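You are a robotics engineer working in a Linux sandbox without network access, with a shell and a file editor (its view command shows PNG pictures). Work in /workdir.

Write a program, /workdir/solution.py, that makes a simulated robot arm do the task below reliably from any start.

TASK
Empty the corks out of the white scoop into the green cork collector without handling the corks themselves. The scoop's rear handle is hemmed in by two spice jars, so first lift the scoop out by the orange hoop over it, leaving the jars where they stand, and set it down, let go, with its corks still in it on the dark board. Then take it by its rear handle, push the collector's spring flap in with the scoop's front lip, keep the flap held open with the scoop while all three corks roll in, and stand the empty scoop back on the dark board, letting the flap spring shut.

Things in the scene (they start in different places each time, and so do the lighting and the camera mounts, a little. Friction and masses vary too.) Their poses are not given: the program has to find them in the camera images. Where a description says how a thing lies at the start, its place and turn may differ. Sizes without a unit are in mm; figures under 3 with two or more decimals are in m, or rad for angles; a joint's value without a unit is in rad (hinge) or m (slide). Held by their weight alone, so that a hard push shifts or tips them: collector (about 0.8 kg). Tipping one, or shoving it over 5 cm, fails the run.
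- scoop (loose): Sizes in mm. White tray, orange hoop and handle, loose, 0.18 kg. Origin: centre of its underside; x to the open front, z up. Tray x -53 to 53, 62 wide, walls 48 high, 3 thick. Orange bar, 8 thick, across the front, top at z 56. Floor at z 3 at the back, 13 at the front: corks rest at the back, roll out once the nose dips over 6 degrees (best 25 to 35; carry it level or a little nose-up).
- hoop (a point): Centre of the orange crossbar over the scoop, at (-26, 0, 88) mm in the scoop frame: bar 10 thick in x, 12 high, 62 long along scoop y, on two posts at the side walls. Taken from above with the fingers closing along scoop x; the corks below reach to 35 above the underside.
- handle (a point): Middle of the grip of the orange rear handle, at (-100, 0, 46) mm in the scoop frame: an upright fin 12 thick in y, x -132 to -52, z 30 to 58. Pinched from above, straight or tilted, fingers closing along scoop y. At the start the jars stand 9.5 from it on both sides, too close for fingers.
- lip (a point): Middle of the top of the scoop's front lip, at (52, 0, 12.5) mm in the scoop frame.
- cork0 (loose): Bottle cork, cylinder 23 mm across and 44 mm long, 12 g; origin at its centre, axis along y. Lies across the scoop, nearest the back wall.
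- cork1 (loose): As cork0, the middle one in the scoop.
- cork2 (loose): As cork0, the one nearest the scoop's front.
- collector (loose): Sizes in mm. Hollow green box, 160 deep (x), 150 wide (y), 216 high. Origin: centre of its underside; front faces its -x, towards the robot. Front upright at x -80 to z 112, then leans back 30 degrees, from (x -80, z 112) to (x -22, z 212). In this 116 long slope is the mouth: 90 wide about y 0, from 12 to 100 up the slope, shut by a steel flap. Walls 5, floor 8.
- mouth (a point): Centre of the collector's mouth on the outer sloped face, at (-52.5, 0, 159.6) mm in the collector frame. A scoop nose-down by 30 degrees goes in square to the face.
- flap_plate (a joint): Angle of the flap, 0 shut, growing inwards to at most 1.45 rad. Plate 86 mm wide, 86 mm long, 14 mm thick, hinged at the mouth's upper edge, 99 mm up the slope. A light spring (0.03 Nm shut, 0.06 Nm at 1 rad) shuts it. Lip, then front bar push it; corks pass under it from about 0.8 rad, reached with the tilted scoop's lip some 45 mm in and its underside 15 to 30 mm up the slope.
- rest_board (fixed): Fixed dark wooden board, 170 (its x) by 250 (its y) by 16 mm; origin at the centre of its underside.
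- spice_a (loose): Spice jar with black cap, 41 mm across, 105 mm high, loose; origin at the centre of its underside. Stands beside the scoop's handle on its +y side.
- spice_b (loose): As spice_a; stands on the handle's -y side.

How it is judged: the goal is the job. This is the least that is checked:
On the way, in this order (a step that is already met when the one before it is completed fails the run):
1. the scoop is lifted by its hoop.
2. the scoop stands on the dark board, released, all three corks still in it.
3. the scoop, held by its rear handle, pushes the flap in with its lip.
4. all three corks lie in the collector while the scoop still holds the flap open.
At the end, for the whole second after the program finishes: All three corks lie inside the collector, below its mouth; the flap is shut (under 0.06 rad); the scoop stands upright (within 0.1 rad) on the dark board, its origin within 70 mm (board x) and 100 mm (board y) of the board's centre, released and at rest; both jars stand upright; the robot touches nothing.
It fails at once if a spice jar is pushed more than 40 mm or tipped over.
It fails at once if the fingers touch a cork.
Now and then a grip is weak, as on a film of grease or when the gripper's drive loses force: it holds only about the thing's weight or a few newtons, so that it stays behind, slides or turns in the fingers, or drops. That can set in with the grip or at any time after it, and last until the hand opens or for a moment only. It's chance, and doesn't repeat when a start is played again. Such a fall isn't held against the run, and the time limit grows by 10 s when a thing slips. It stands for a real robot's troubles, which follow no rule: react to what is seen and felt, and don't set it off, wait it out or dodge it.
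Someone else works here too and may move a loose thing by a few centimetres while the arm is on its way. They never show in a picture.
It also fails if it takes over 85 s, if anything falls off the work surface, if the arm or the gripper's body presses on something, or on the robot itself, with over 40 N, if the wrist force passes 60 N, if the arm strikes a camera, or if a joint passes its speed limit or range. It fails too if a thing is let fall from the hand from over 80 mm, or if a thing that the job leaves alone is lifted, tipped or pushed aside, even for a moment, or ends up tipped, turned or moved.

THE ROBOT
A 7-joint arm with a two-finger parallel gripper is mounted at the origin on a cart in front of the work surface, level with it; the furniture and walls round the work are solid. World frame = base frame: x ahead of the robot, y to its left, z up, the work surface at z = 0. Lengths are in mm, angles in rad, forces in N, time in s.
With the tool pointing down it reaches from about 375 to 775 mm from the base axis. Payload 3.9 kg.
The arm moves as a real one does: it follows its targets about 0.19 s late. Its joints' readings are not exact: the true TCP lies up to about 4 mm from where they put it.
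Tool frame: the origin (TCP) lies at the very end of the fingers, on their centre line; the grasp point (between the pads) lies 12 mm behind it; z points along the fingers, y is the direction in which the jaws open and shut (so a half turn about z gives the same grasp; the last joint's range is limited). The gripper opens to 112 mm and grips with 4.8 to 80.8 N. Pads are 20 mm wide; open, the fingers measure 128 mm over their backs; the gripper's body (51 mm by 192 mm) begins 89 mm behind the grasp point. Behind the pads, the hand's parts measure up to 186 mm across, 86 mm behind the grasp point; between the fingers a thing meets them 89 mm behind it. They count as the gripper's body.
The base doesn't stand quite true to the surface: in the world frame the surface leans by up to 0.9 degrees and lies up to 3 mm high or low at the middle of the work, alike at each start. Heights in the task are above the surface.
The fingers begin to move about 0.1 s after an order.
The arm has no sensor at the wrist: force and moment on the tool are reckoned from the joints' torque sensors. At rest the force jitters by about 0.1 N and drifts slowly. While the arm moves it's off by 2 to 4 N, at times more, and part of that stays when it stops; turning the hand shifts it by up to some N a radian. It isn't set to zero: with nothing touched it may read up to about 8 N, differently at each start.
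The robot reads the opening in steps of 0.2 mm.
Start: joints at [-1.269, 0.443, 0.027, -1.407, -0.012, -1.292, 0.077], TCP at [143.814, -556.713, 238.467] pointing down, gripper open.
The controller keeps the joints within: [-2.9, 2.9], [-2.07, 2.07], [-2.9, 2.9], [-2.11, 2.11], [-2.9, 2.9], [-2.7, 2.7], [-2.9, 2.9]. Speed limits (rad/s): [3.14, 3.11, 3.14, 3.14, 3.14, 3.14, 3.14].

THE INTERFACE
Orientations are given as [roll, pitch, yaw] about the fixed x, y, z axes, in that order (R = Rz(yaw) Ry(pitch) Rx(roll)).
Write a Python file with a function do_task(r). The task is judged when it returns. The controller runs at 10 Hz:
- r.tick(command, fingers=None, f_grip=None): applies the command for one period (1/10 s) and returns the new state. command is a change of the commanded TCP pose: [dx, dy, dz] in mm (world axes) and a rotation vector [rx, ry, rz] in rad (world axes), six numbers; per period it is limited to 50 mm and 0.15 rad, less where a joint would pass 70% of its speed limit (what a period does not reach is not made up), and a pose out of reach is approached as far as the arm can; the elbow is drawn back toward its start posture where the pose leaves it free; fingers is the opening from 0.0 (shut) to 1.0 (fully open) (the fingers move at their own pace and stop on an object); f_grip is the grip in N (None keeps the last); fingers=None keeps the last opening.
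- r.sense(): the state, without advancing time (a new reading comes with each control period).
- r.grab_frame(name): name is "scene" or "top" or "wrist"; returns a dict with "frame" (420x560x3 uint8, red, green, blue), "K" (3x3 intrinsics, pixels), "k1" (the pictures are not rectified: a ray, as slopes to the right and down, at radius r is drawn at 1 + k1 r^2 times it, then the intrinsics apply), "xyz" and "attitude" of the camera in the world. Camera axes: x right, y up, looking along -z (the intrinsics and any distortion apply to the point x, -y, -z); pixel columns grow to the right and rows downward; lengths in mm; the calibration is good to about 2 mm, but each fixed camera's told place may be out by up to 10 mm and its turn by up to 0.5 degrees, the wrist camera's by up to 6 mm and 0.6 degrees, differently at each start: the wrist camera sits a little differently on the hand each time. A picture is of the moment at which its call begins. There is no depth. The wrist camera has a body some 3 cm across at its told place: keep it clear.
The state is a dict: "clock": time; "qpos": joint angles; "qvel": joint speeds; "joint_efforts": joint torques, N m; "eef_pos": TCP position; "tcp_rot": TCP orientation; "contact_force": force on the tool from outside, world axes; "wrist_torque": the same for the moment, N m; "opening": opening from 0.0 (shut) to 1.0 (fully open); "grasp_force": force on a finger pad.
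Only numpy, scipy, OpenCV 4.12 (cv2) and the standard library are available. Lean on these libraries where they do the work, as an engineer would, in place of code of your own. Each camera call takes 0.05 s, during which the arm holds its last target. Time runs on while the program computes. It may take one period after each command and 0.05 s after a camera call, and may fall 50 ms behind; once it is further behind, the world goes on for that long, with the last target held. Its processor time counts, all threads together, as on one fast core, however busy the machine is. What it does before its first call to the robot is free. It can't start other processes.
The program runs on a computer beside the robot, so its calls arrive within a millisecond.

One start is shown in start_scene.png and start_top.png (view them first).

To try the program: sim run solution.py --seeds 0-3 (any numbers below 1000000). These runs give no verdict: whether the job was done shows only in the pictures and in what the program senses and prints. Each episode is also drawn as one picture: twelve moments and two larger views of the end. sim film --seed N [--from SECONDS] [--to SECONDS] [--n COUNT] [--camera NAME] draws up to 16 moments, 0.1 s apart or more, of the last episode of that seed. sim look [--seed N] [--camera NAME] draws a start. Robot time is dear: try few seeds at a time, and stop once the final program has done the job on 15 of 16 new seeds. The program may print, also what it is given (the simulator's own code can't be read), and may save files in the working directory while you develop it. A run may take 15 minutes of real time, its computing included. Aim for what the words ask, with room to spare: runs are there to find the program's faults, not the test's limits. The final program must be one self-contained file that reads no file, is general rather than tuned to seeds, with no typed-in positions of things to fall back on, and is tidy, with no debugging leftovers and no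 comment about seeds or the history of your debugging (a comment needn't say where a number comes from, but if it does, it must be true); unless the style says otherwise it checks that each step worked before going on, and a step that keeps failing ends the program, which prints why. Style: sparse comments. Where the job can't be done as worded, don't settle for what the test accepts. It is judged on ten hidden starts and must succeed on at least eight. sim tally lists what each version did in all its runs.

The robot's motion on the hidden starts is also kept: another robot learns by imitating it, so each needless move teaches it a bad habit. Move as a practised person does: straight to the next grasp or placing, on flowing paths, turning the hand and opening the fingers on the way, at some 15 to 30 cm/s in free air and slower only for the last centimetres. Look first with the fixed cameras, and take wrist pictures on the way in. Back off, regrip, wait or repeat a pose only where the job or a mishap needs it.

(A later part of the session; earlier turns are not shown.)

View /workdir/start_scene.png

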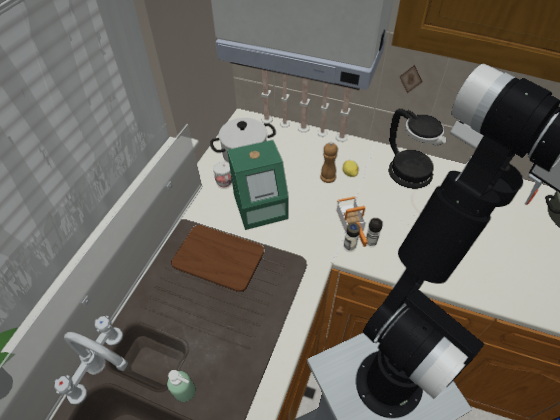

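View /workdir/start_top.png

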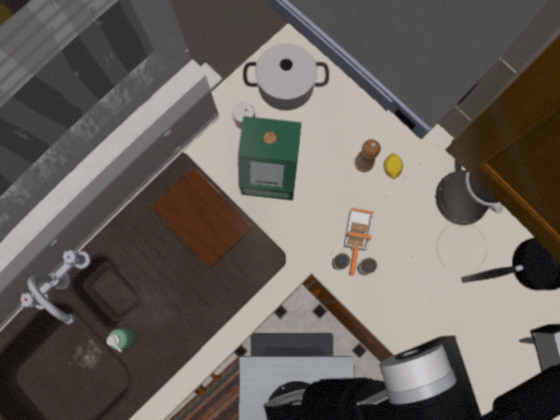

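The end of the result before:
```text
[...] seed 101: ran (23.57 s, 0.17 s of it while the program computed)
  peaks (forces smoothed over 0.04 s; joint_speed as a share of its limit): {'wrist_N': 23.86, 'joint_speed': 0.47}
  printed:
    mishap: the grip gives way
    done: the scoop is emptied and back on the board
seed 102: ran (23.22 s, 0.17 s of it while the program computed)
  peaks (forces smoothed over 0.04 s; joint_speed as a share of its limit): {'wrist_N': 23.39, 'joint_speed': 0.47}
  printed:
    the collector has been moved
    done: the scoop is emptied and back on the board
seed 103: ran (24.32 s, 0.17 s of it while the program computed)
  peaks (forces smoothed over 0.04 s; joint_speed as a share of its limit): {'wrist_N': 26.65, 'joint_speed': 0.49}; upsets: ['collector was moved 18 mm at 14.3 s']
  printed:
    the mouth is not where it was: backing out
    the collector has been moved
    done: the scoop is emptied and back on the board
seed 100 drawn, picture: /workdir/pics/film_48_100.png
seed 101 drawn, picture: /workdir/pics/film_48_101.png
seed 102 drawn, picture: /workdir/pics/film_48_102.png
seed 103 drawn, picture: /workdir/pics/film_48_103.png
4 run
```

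```bash
cd /workdir && cat > dev/ends.py <<'E'
import sys,cv2,numpy as np
ims=[cv2.imread(p) for p in sys.argv[1:]]
ims=[i[-450:] for i in ims]
cv2.imwrite('/workdir/dev/a.png',np.vstack([np.hstack(ims[i:i+2]) for i in range(0,len(ims),2)]))
E
python3 dev/ends.py pics/film_48_10[0-3].png; sim film --seed 102 --from 13 --to 19 --n 16 --camera wrist;  sim film --seed 102 --from 0 --to 23 --n 6 --camera top
```

View /workdir/dev/a.png

```text
picture: /workdir/pics/part_3_102.png
picture: /workdir/pics/part_4_102.png
```

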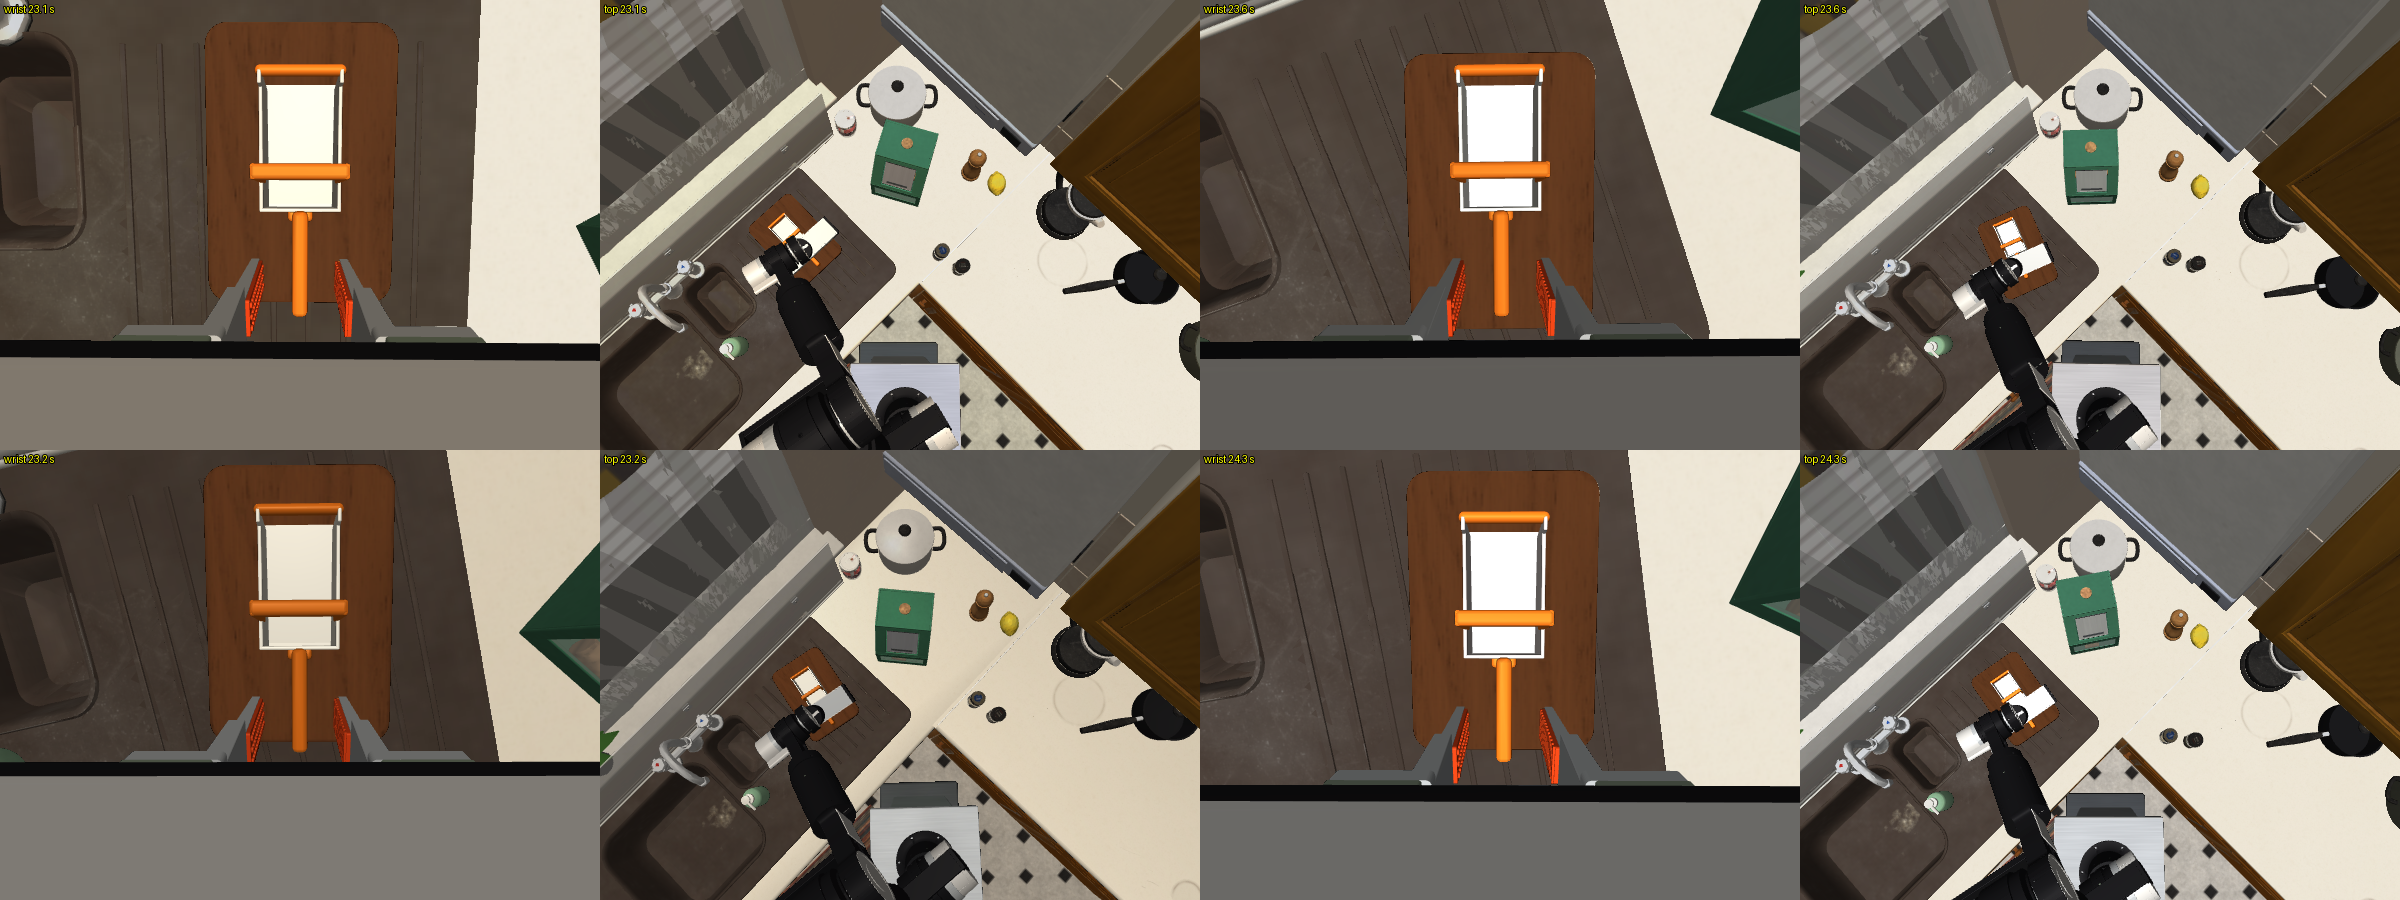

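View /workdir/pics/part_3_102.png

View /workdir/pics/part_4_102.png

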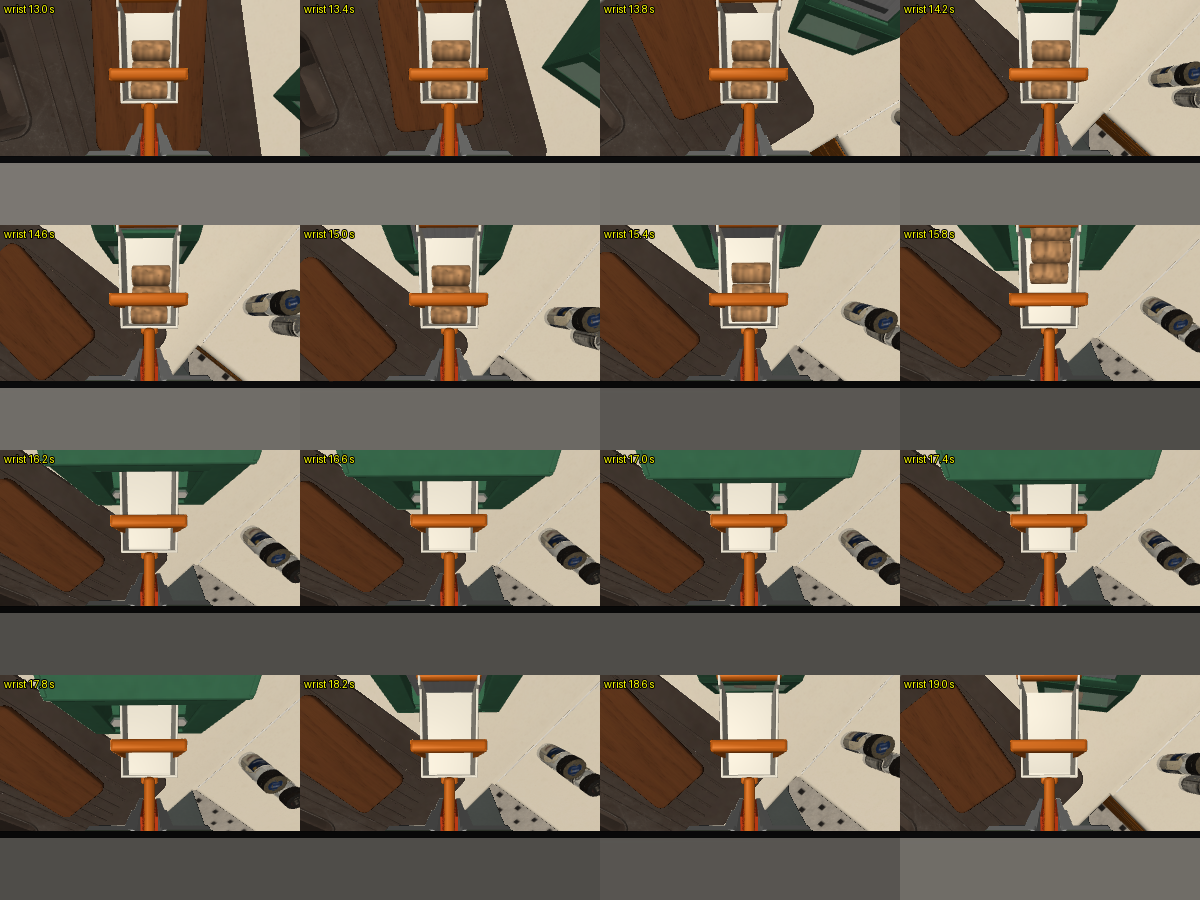

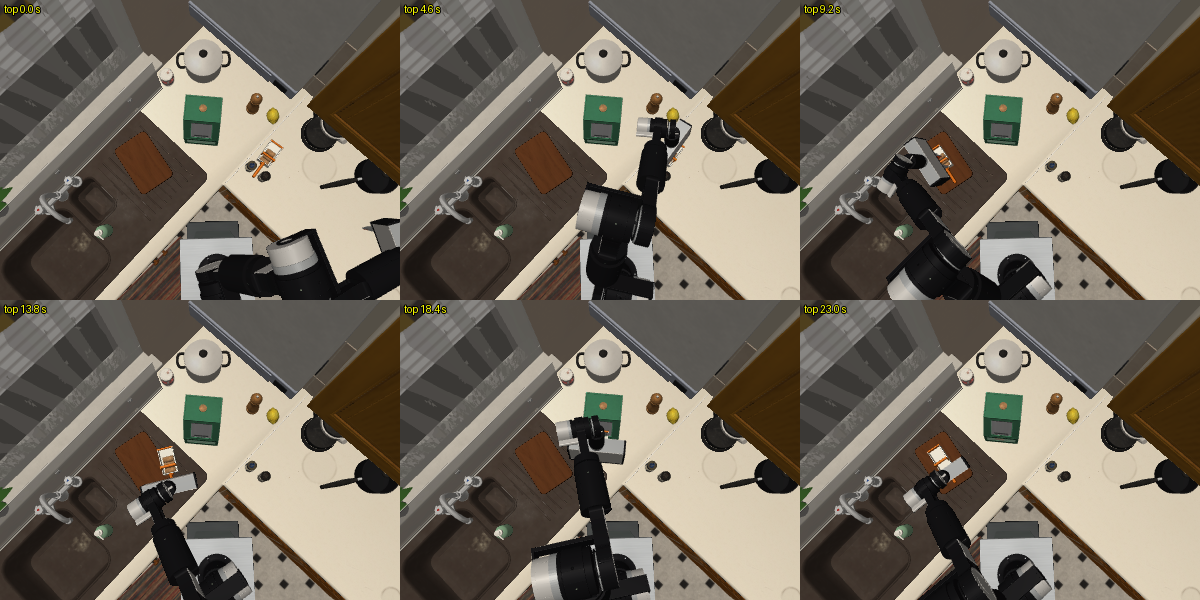

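```bash
cd /workdir && sim run solution.py --seeds 104-107 | tee dev/out && python3 dev/ends.py $(grep -o '/workdir/pics/film.*png' dev/out)
```

View /workdir/dev/a.png

```text
seed 104: ran (22.24 s, 0.09 s of it while the program computed)
  peaks (forces smoothed over 0.04 s; joint_speed as a share of its limit): {'wrist_N': 21.86, 'joint_speed': 0.47}
  printed:
    the collector has been moved
    done: the scoop is emptied and back on the board
seed 105: ran (22.0 s, 0.1 s of it while the program computed)
  peaks (forces smoothed over 0.04 s; joint_speed as a share of its limit): {'wrist_N': 17.39, 'joint_speed': 0.47}
  printed:
    done: the scoop is emptied and back on the board
seed 106: ran (24.86 s, 0.11 s of it while the program computed)
  peaks (forces smoothed over 0.04 s; joint_speed as a share of its limit): {'wrist_N': 18.86, 'joint_speed': 0.45}
  printed:
    mishap: the grip gives way
    done: the scoop is emptied and back on the board
seed 107: ran (22.9 s, 0.1 s of it while the program computed)
  peaks (forces smoothed over 0.04 s; joint_speed as a share of its limit): {'wrist_N': 18.57, 'joint_speed': 0.5}
  printed:
    the collector has been moved
    done: the scoop is emptied and back on the board
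seed 104 drawn, picture: /workdir/pics/film_52_104.png
seed 105 drawn, picture: /workdir/pics/film_52_105.png
seed 106 drawn, picture: /workdir/pics/film_52_106.png
seed 107 drawn, picture: /workdir/pics/film_52_107.png
4 run
```

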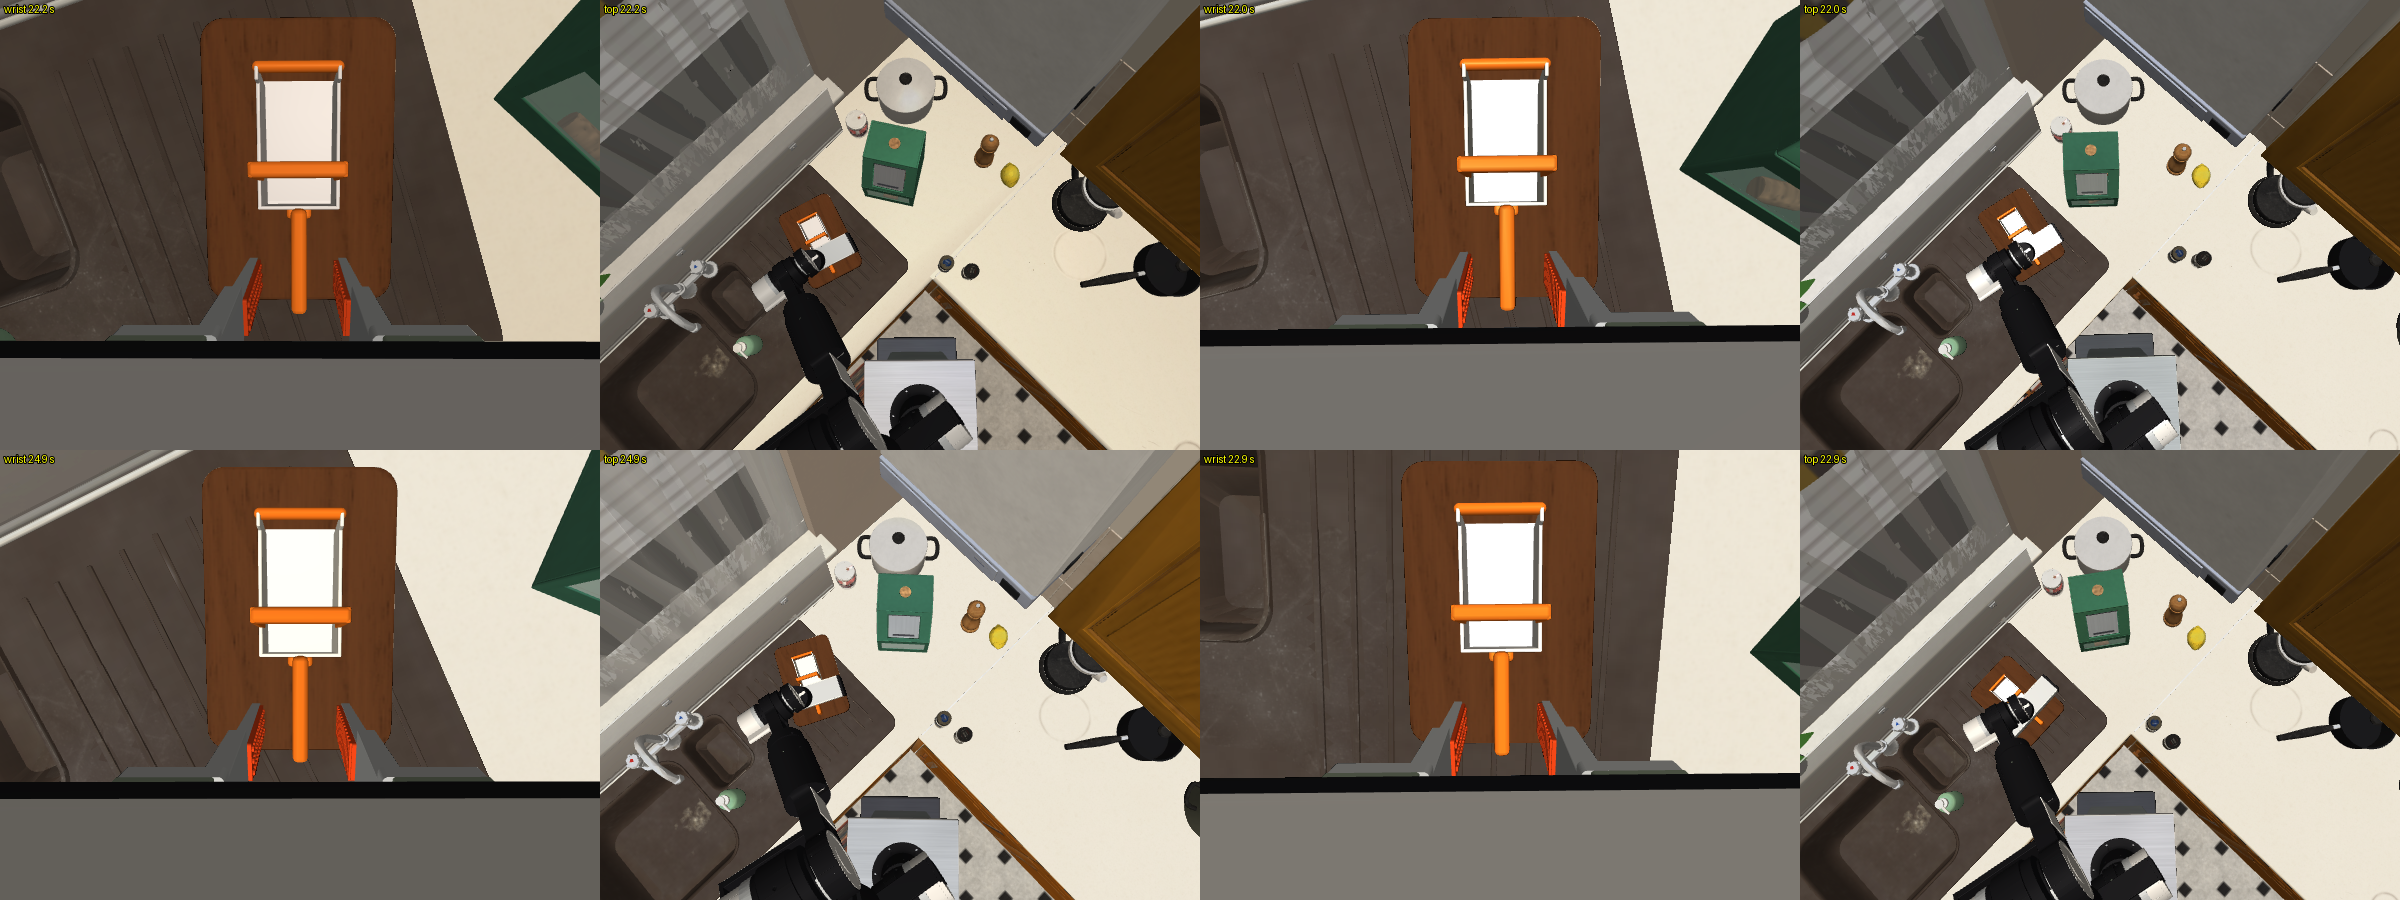

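```bash
cd /workdir && cat > dev/shift.py <<'E'
import sys,subprocess,re,cv2,numpy as np
for s in sys.argv[1:]:
    o=subprocess.run(['sim','film','--seed',s,'--n','2','--camera','top'],capture_output=True,text=True).stdout
    im=cv2.imread(re.search(r'/\S+png',o).group()).astype(np.float32); h,w=im.shape[:2]; r=[]
    for k in range(2):
        p=im[:,k*w//2:(k+1)*w//2]; g=(p[...,1]-p[...,2])/(p[...,1]+p[...,2]+30)
        n,lab,st,ce=cv2.connectedComponentsWithStats((g>.12).astype(np.uint8)); i=1+st[1:,4].argmax()
        hull=cv2.convexHull(np.argwhere(lab==i)[:,::-1].astype(np.int32)); m=cv2.moments(hull)
        r.append((m['m10']/m['m00'],m['m01']/m['m00'],min(cv2.minAreaRect(hull)[1])))
    r=np.array(r); print(s,im.shape,'shift mm',np.round((r[1,:2]-r[0,:2])*150/r[0,2],1))
E
python3 dev/shift.py 100 101 102 103 104 105 106 107; sim film --seed 107 --from 13.6 --to 17.4 --n 16 --camera wrist; sim tally | tail -3
```

```text
100 (450, 1200, 3) shift mm [-0. -0.]
101 (450, 1200, 3) shift mm [-0.1 -0.1]
102 (450, 1200, 3) shift mm [ 0.6 -9. ]
103 (450, 1200, 3) shift mm [ 11.4 -14.9]
104 (450, 1200, 3) shift mm [ 1.1 -5.6]
105 (450, 1200, 3) shift mm [-0.2 -2.7]
106 (450, 1200, 3) shift mm [-0.  -2.8]
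107 (450, 1200, 3) shift mm [-1.9 -9.2]
picture: /workdir/pics/part_13_107.png
version 21, dev/logged.py: 1 runs, on seeds 16; peak wrist force 19 N, highest fall 82 mm, largest shift of a thing to be left alone 0 mm
version 22, dev/logged.py: 1 runs, on seeds 15; peak wrist force 23 N, highest fall 79 mm, largest shift of a thing to be left alone 0 mm
version 23, solution.py as it stands: 8 runs, on seeds 100-107; peak wrist force 27 N, highest fall 96 mm, largest shift of a thing to be left alone 0 mm
```

```bash
cd /workdir && sim run solution.py --seeds 108-111 | tee dev/out && python3 dev/ends.py $(grep -o '/workdir/pics/film.*png' dev/out); python3 dev/shift.py 108 109 110 111
```

View /workdir/dev/a.png

```text
seed 108: ran (25.1 s)
  peaks (forces smoothed over 0.04 s; joint_speed as a share of its limit): {'wrist_N': 21.14, 'joint_speed': 0.49}; upsets: ['collector was moved 27 mm at 14.6 s']
  printed:
    the mouth is not where it was: backing out
    the collector has been moved
    done: the scoop is emptied and back on the board
seed 109: ran (22.09 s, 0.09 s of it while the program computed)
  peaks (forces smoothed over 0.04 s; joint_speed as a share of its limit): {'wrist_N': 20.06, 'joint_speed': 0.48}
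  printed:
    done: the scoop is emptied and back on the board
seed 110: ran (21.82 s, 0.07 s of it while the program computed)
  peaks (forces smoothed over 0.04 s; joint_speed as a share of its limit): {'wrist_N': 23.12, 'joint_speed': 0.48}
  printed:
    done: the scoop is emptied and back on the board
seed 111: ran (23.3 s, 0.25 s of it while the program computed)
  peaks (forces smoothed over 0.04 s; joint_speed as a share of its limit): {'wrist_N': 20.18, 'joint_speed': 0.49}
  printed:
    the collector has been moved
    done: the scoop is emptied and back on the board
seed 108 drawn, picture: /workdir/pics/film_56_108.png
seed 109 drawn, picture: /workdir/pics/film_56_109.png
seed 110 drawn, picture: /workdir/pics/film_56_110.png
seed 111 drawn, picture: /workdir/pics/film_56_111.png
4 run
108 (450, 1200, 3) shift mm [ 27.4 -16.2]
109 (450, 1200, 3) shift mm [ 0.1 -2. ]
110 (450, 1200, 3) shift mm [-0. -0.]
111 (450, 1200, 3) shift mm [-0.9 -7. ]
```

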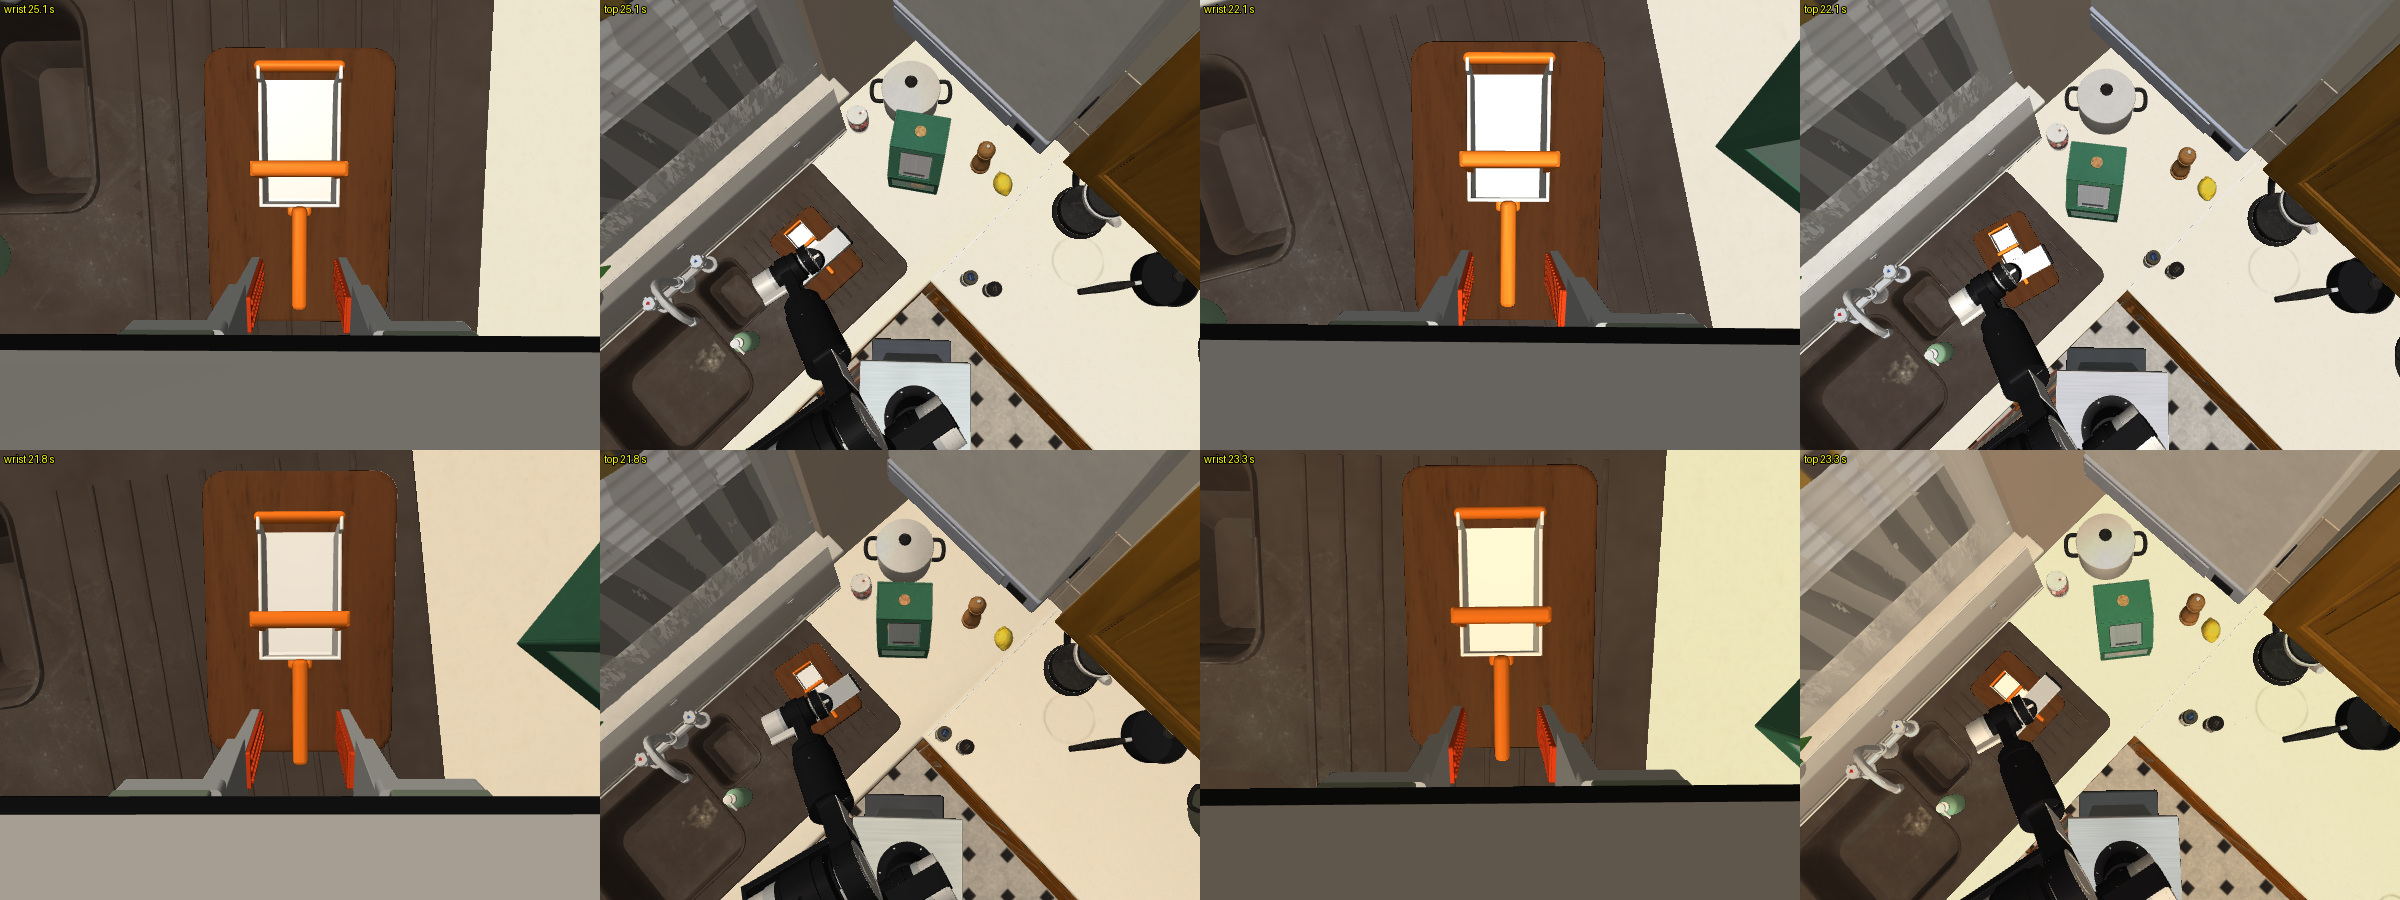

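```bash
cd /workdir && sim run solution.py --seeds 112-115 | tee dev/out && python3 dev/ends.py $(grep -o '/workdir/pics/film.*png' dev/out); python3 dev/shift.py 112 113 114 115; sim tally | tail -7; md5sum solution.py
```

View /workdir/dev/a.png

```text
seed 112: ran (22.74 s, 0.19 s of it while the program computed)
  peaks (forces smoothed over 0.04 s; joint_speed as a share of its limit): {'wrist_N': 25.74, 'joint_speed': 0.45}
  printed:
    the collector has been moved
    done: the scoop is emptied and back on the board
seed 113: ran (22.87 s, 0.17 s of it while the program computed)
  peaks (forces smoothed over 0.04 s; joint_speed as a share of its limit): {'wrist_N': 24.96, 'joint_speed': 0.43}
  printed:
    done: the scoop is emptied and back on the board
seed 114: ran (22.95 s, 0.15 s of it while the program computed)
  peaks (forces smoothed over 0.04 s; joint_speed as a share of its limit): {'wrist_N': 18.45, 'joint_speed': 0.48}
  printed:
    done: the scoop is emptied and back on the board
seed 115: ran (22.63 s, 0.08 s of it while the program computed)
  peaks (forces smoothed over 0.04 s; joint_speed as a share of its limit): {'wrist_N': 18.62, 'joint_speed': 0.49}
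  printed:
    done: the scoop is emptied and back on the board
seed 112 drawn, picture: /workdir/pics/film_60_112.png
seed 113 drawn, picture: /workdir/pics/film_60_113.png
seed 114 drawn, picture: /workdir/pics/film_60_114.png
seed 115 drawn, picture: /workdir/pics/film_60_115.png
4 run
112 (450, 1200, 3) shift mm [ 2.6 -9.5]
113 (450, 1200, 3) shift mm [-0.6 -2. ]
114 (450, 1200, 3) shift mm [-0.7 -3. ]
115 (450, 1200, 3) shift mm [ 0.  -0.1]
version 17, dev/logged.py: 2 runs, on seeds 9-10; peak wrist force 5 N, highest fall 67 mm, largest shift of a thing to be left alone 0 mm
version 18, dev/logged.py: 4 runs, on seeds 11-14; peak wrist force 44 N, highest fall 84 mm, largest shift of a thing to be left alone 0 mm
version 19, dev/logged.py: 2 runs, on seeds 11,13; peak wrist force 22 N, highest fall 91 mm, largest shift of a thing to be left alone 0 mm
version 20, dev/logged.py: 1 runs, on seeds 15; peak wrist force 64 N, highest fall 0 mm, largest shift of a thing to be left alone 0 mm
version 21, dev/logged.py: 1 runs, on seeds 16; peak wrist force 19 N, highest fall 82 mm, largest shift of a thing to be left alone 0 mm
version 22, dev/logged.py: 1 runs, on seeds 15; peak wrist force 23 N, highest fall 79 mm, largest shift of a thing to be left alone 0 mm
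version 23, solution.py as it stands: 16 runs, on seeds 100-115; peak wrist force 27 N, highest fall 100 mm, largest shift of a thing to be left alone 0 mm
85c766787a18cb63d542955b7afeb22b  solution.py
```

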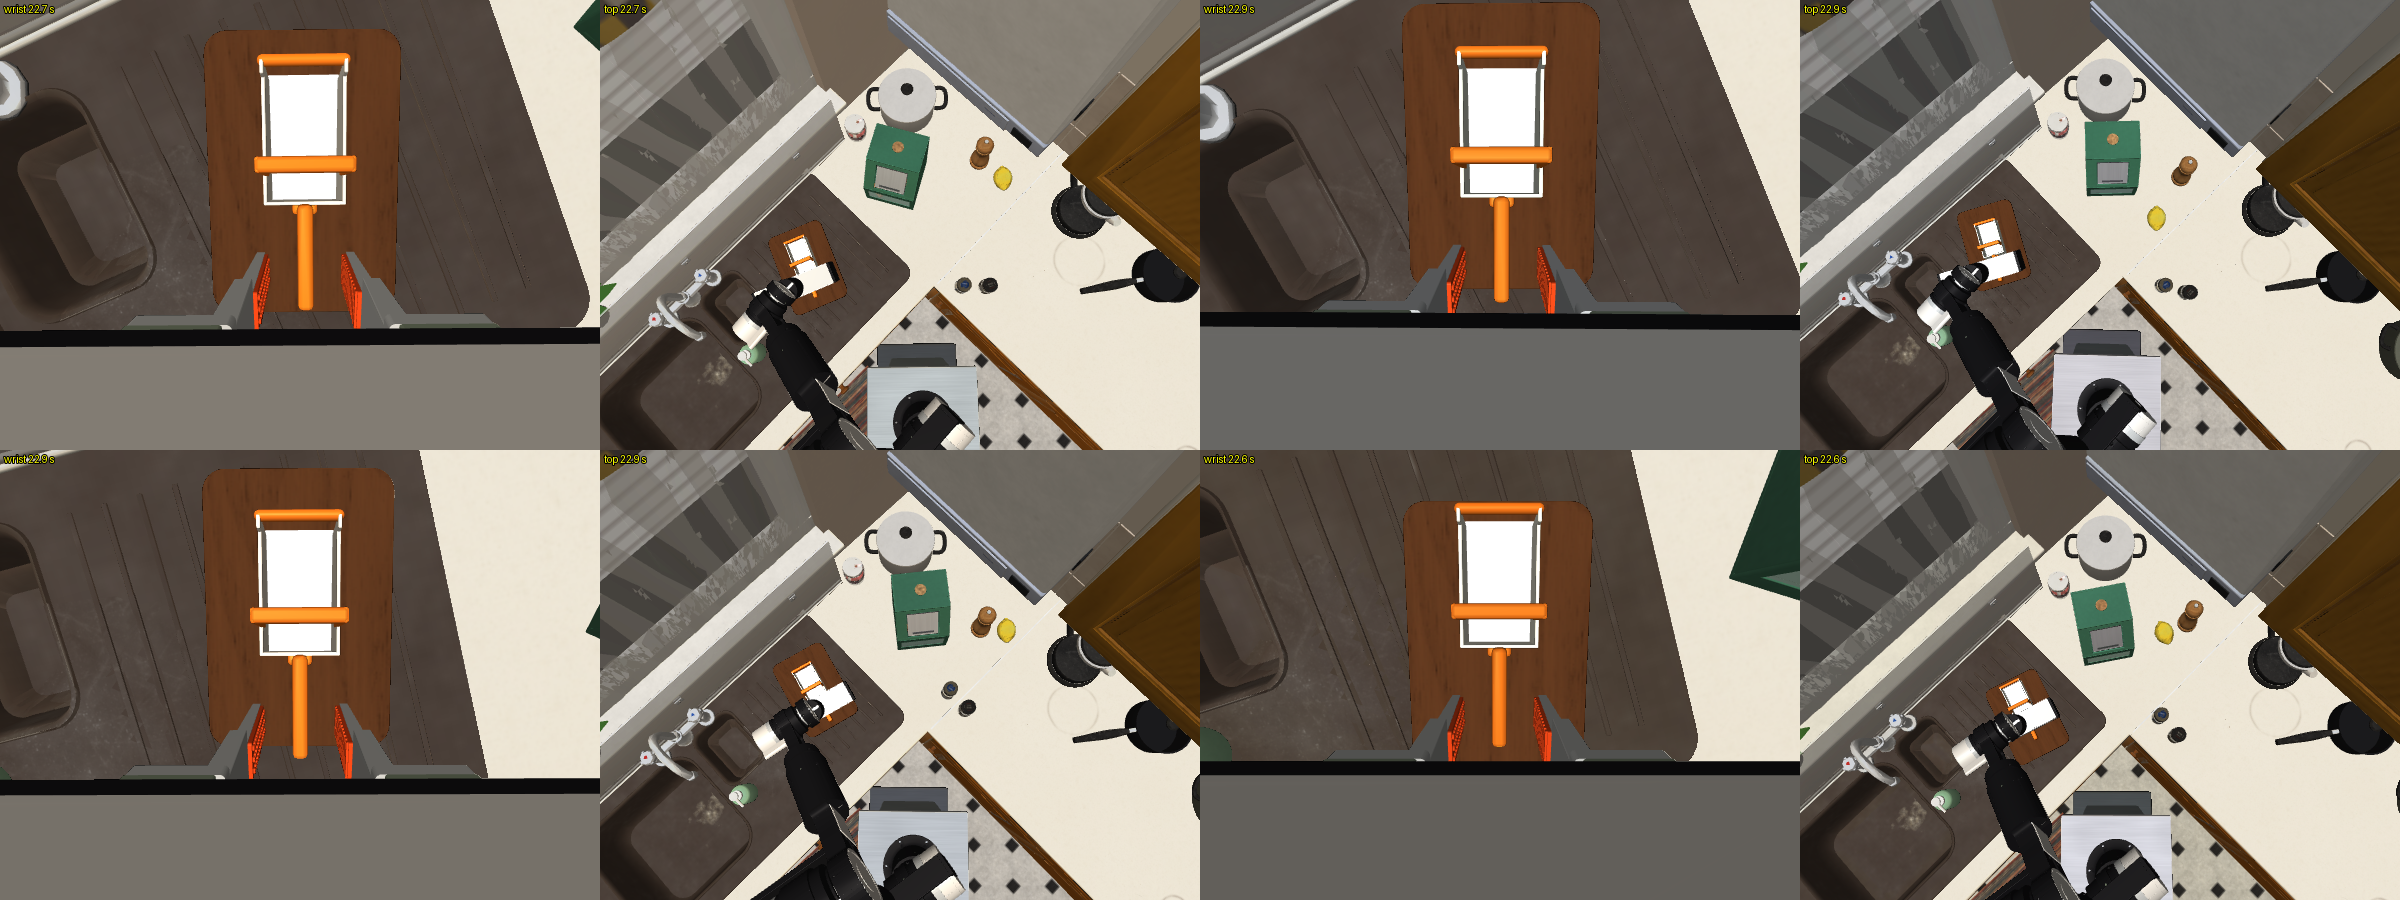

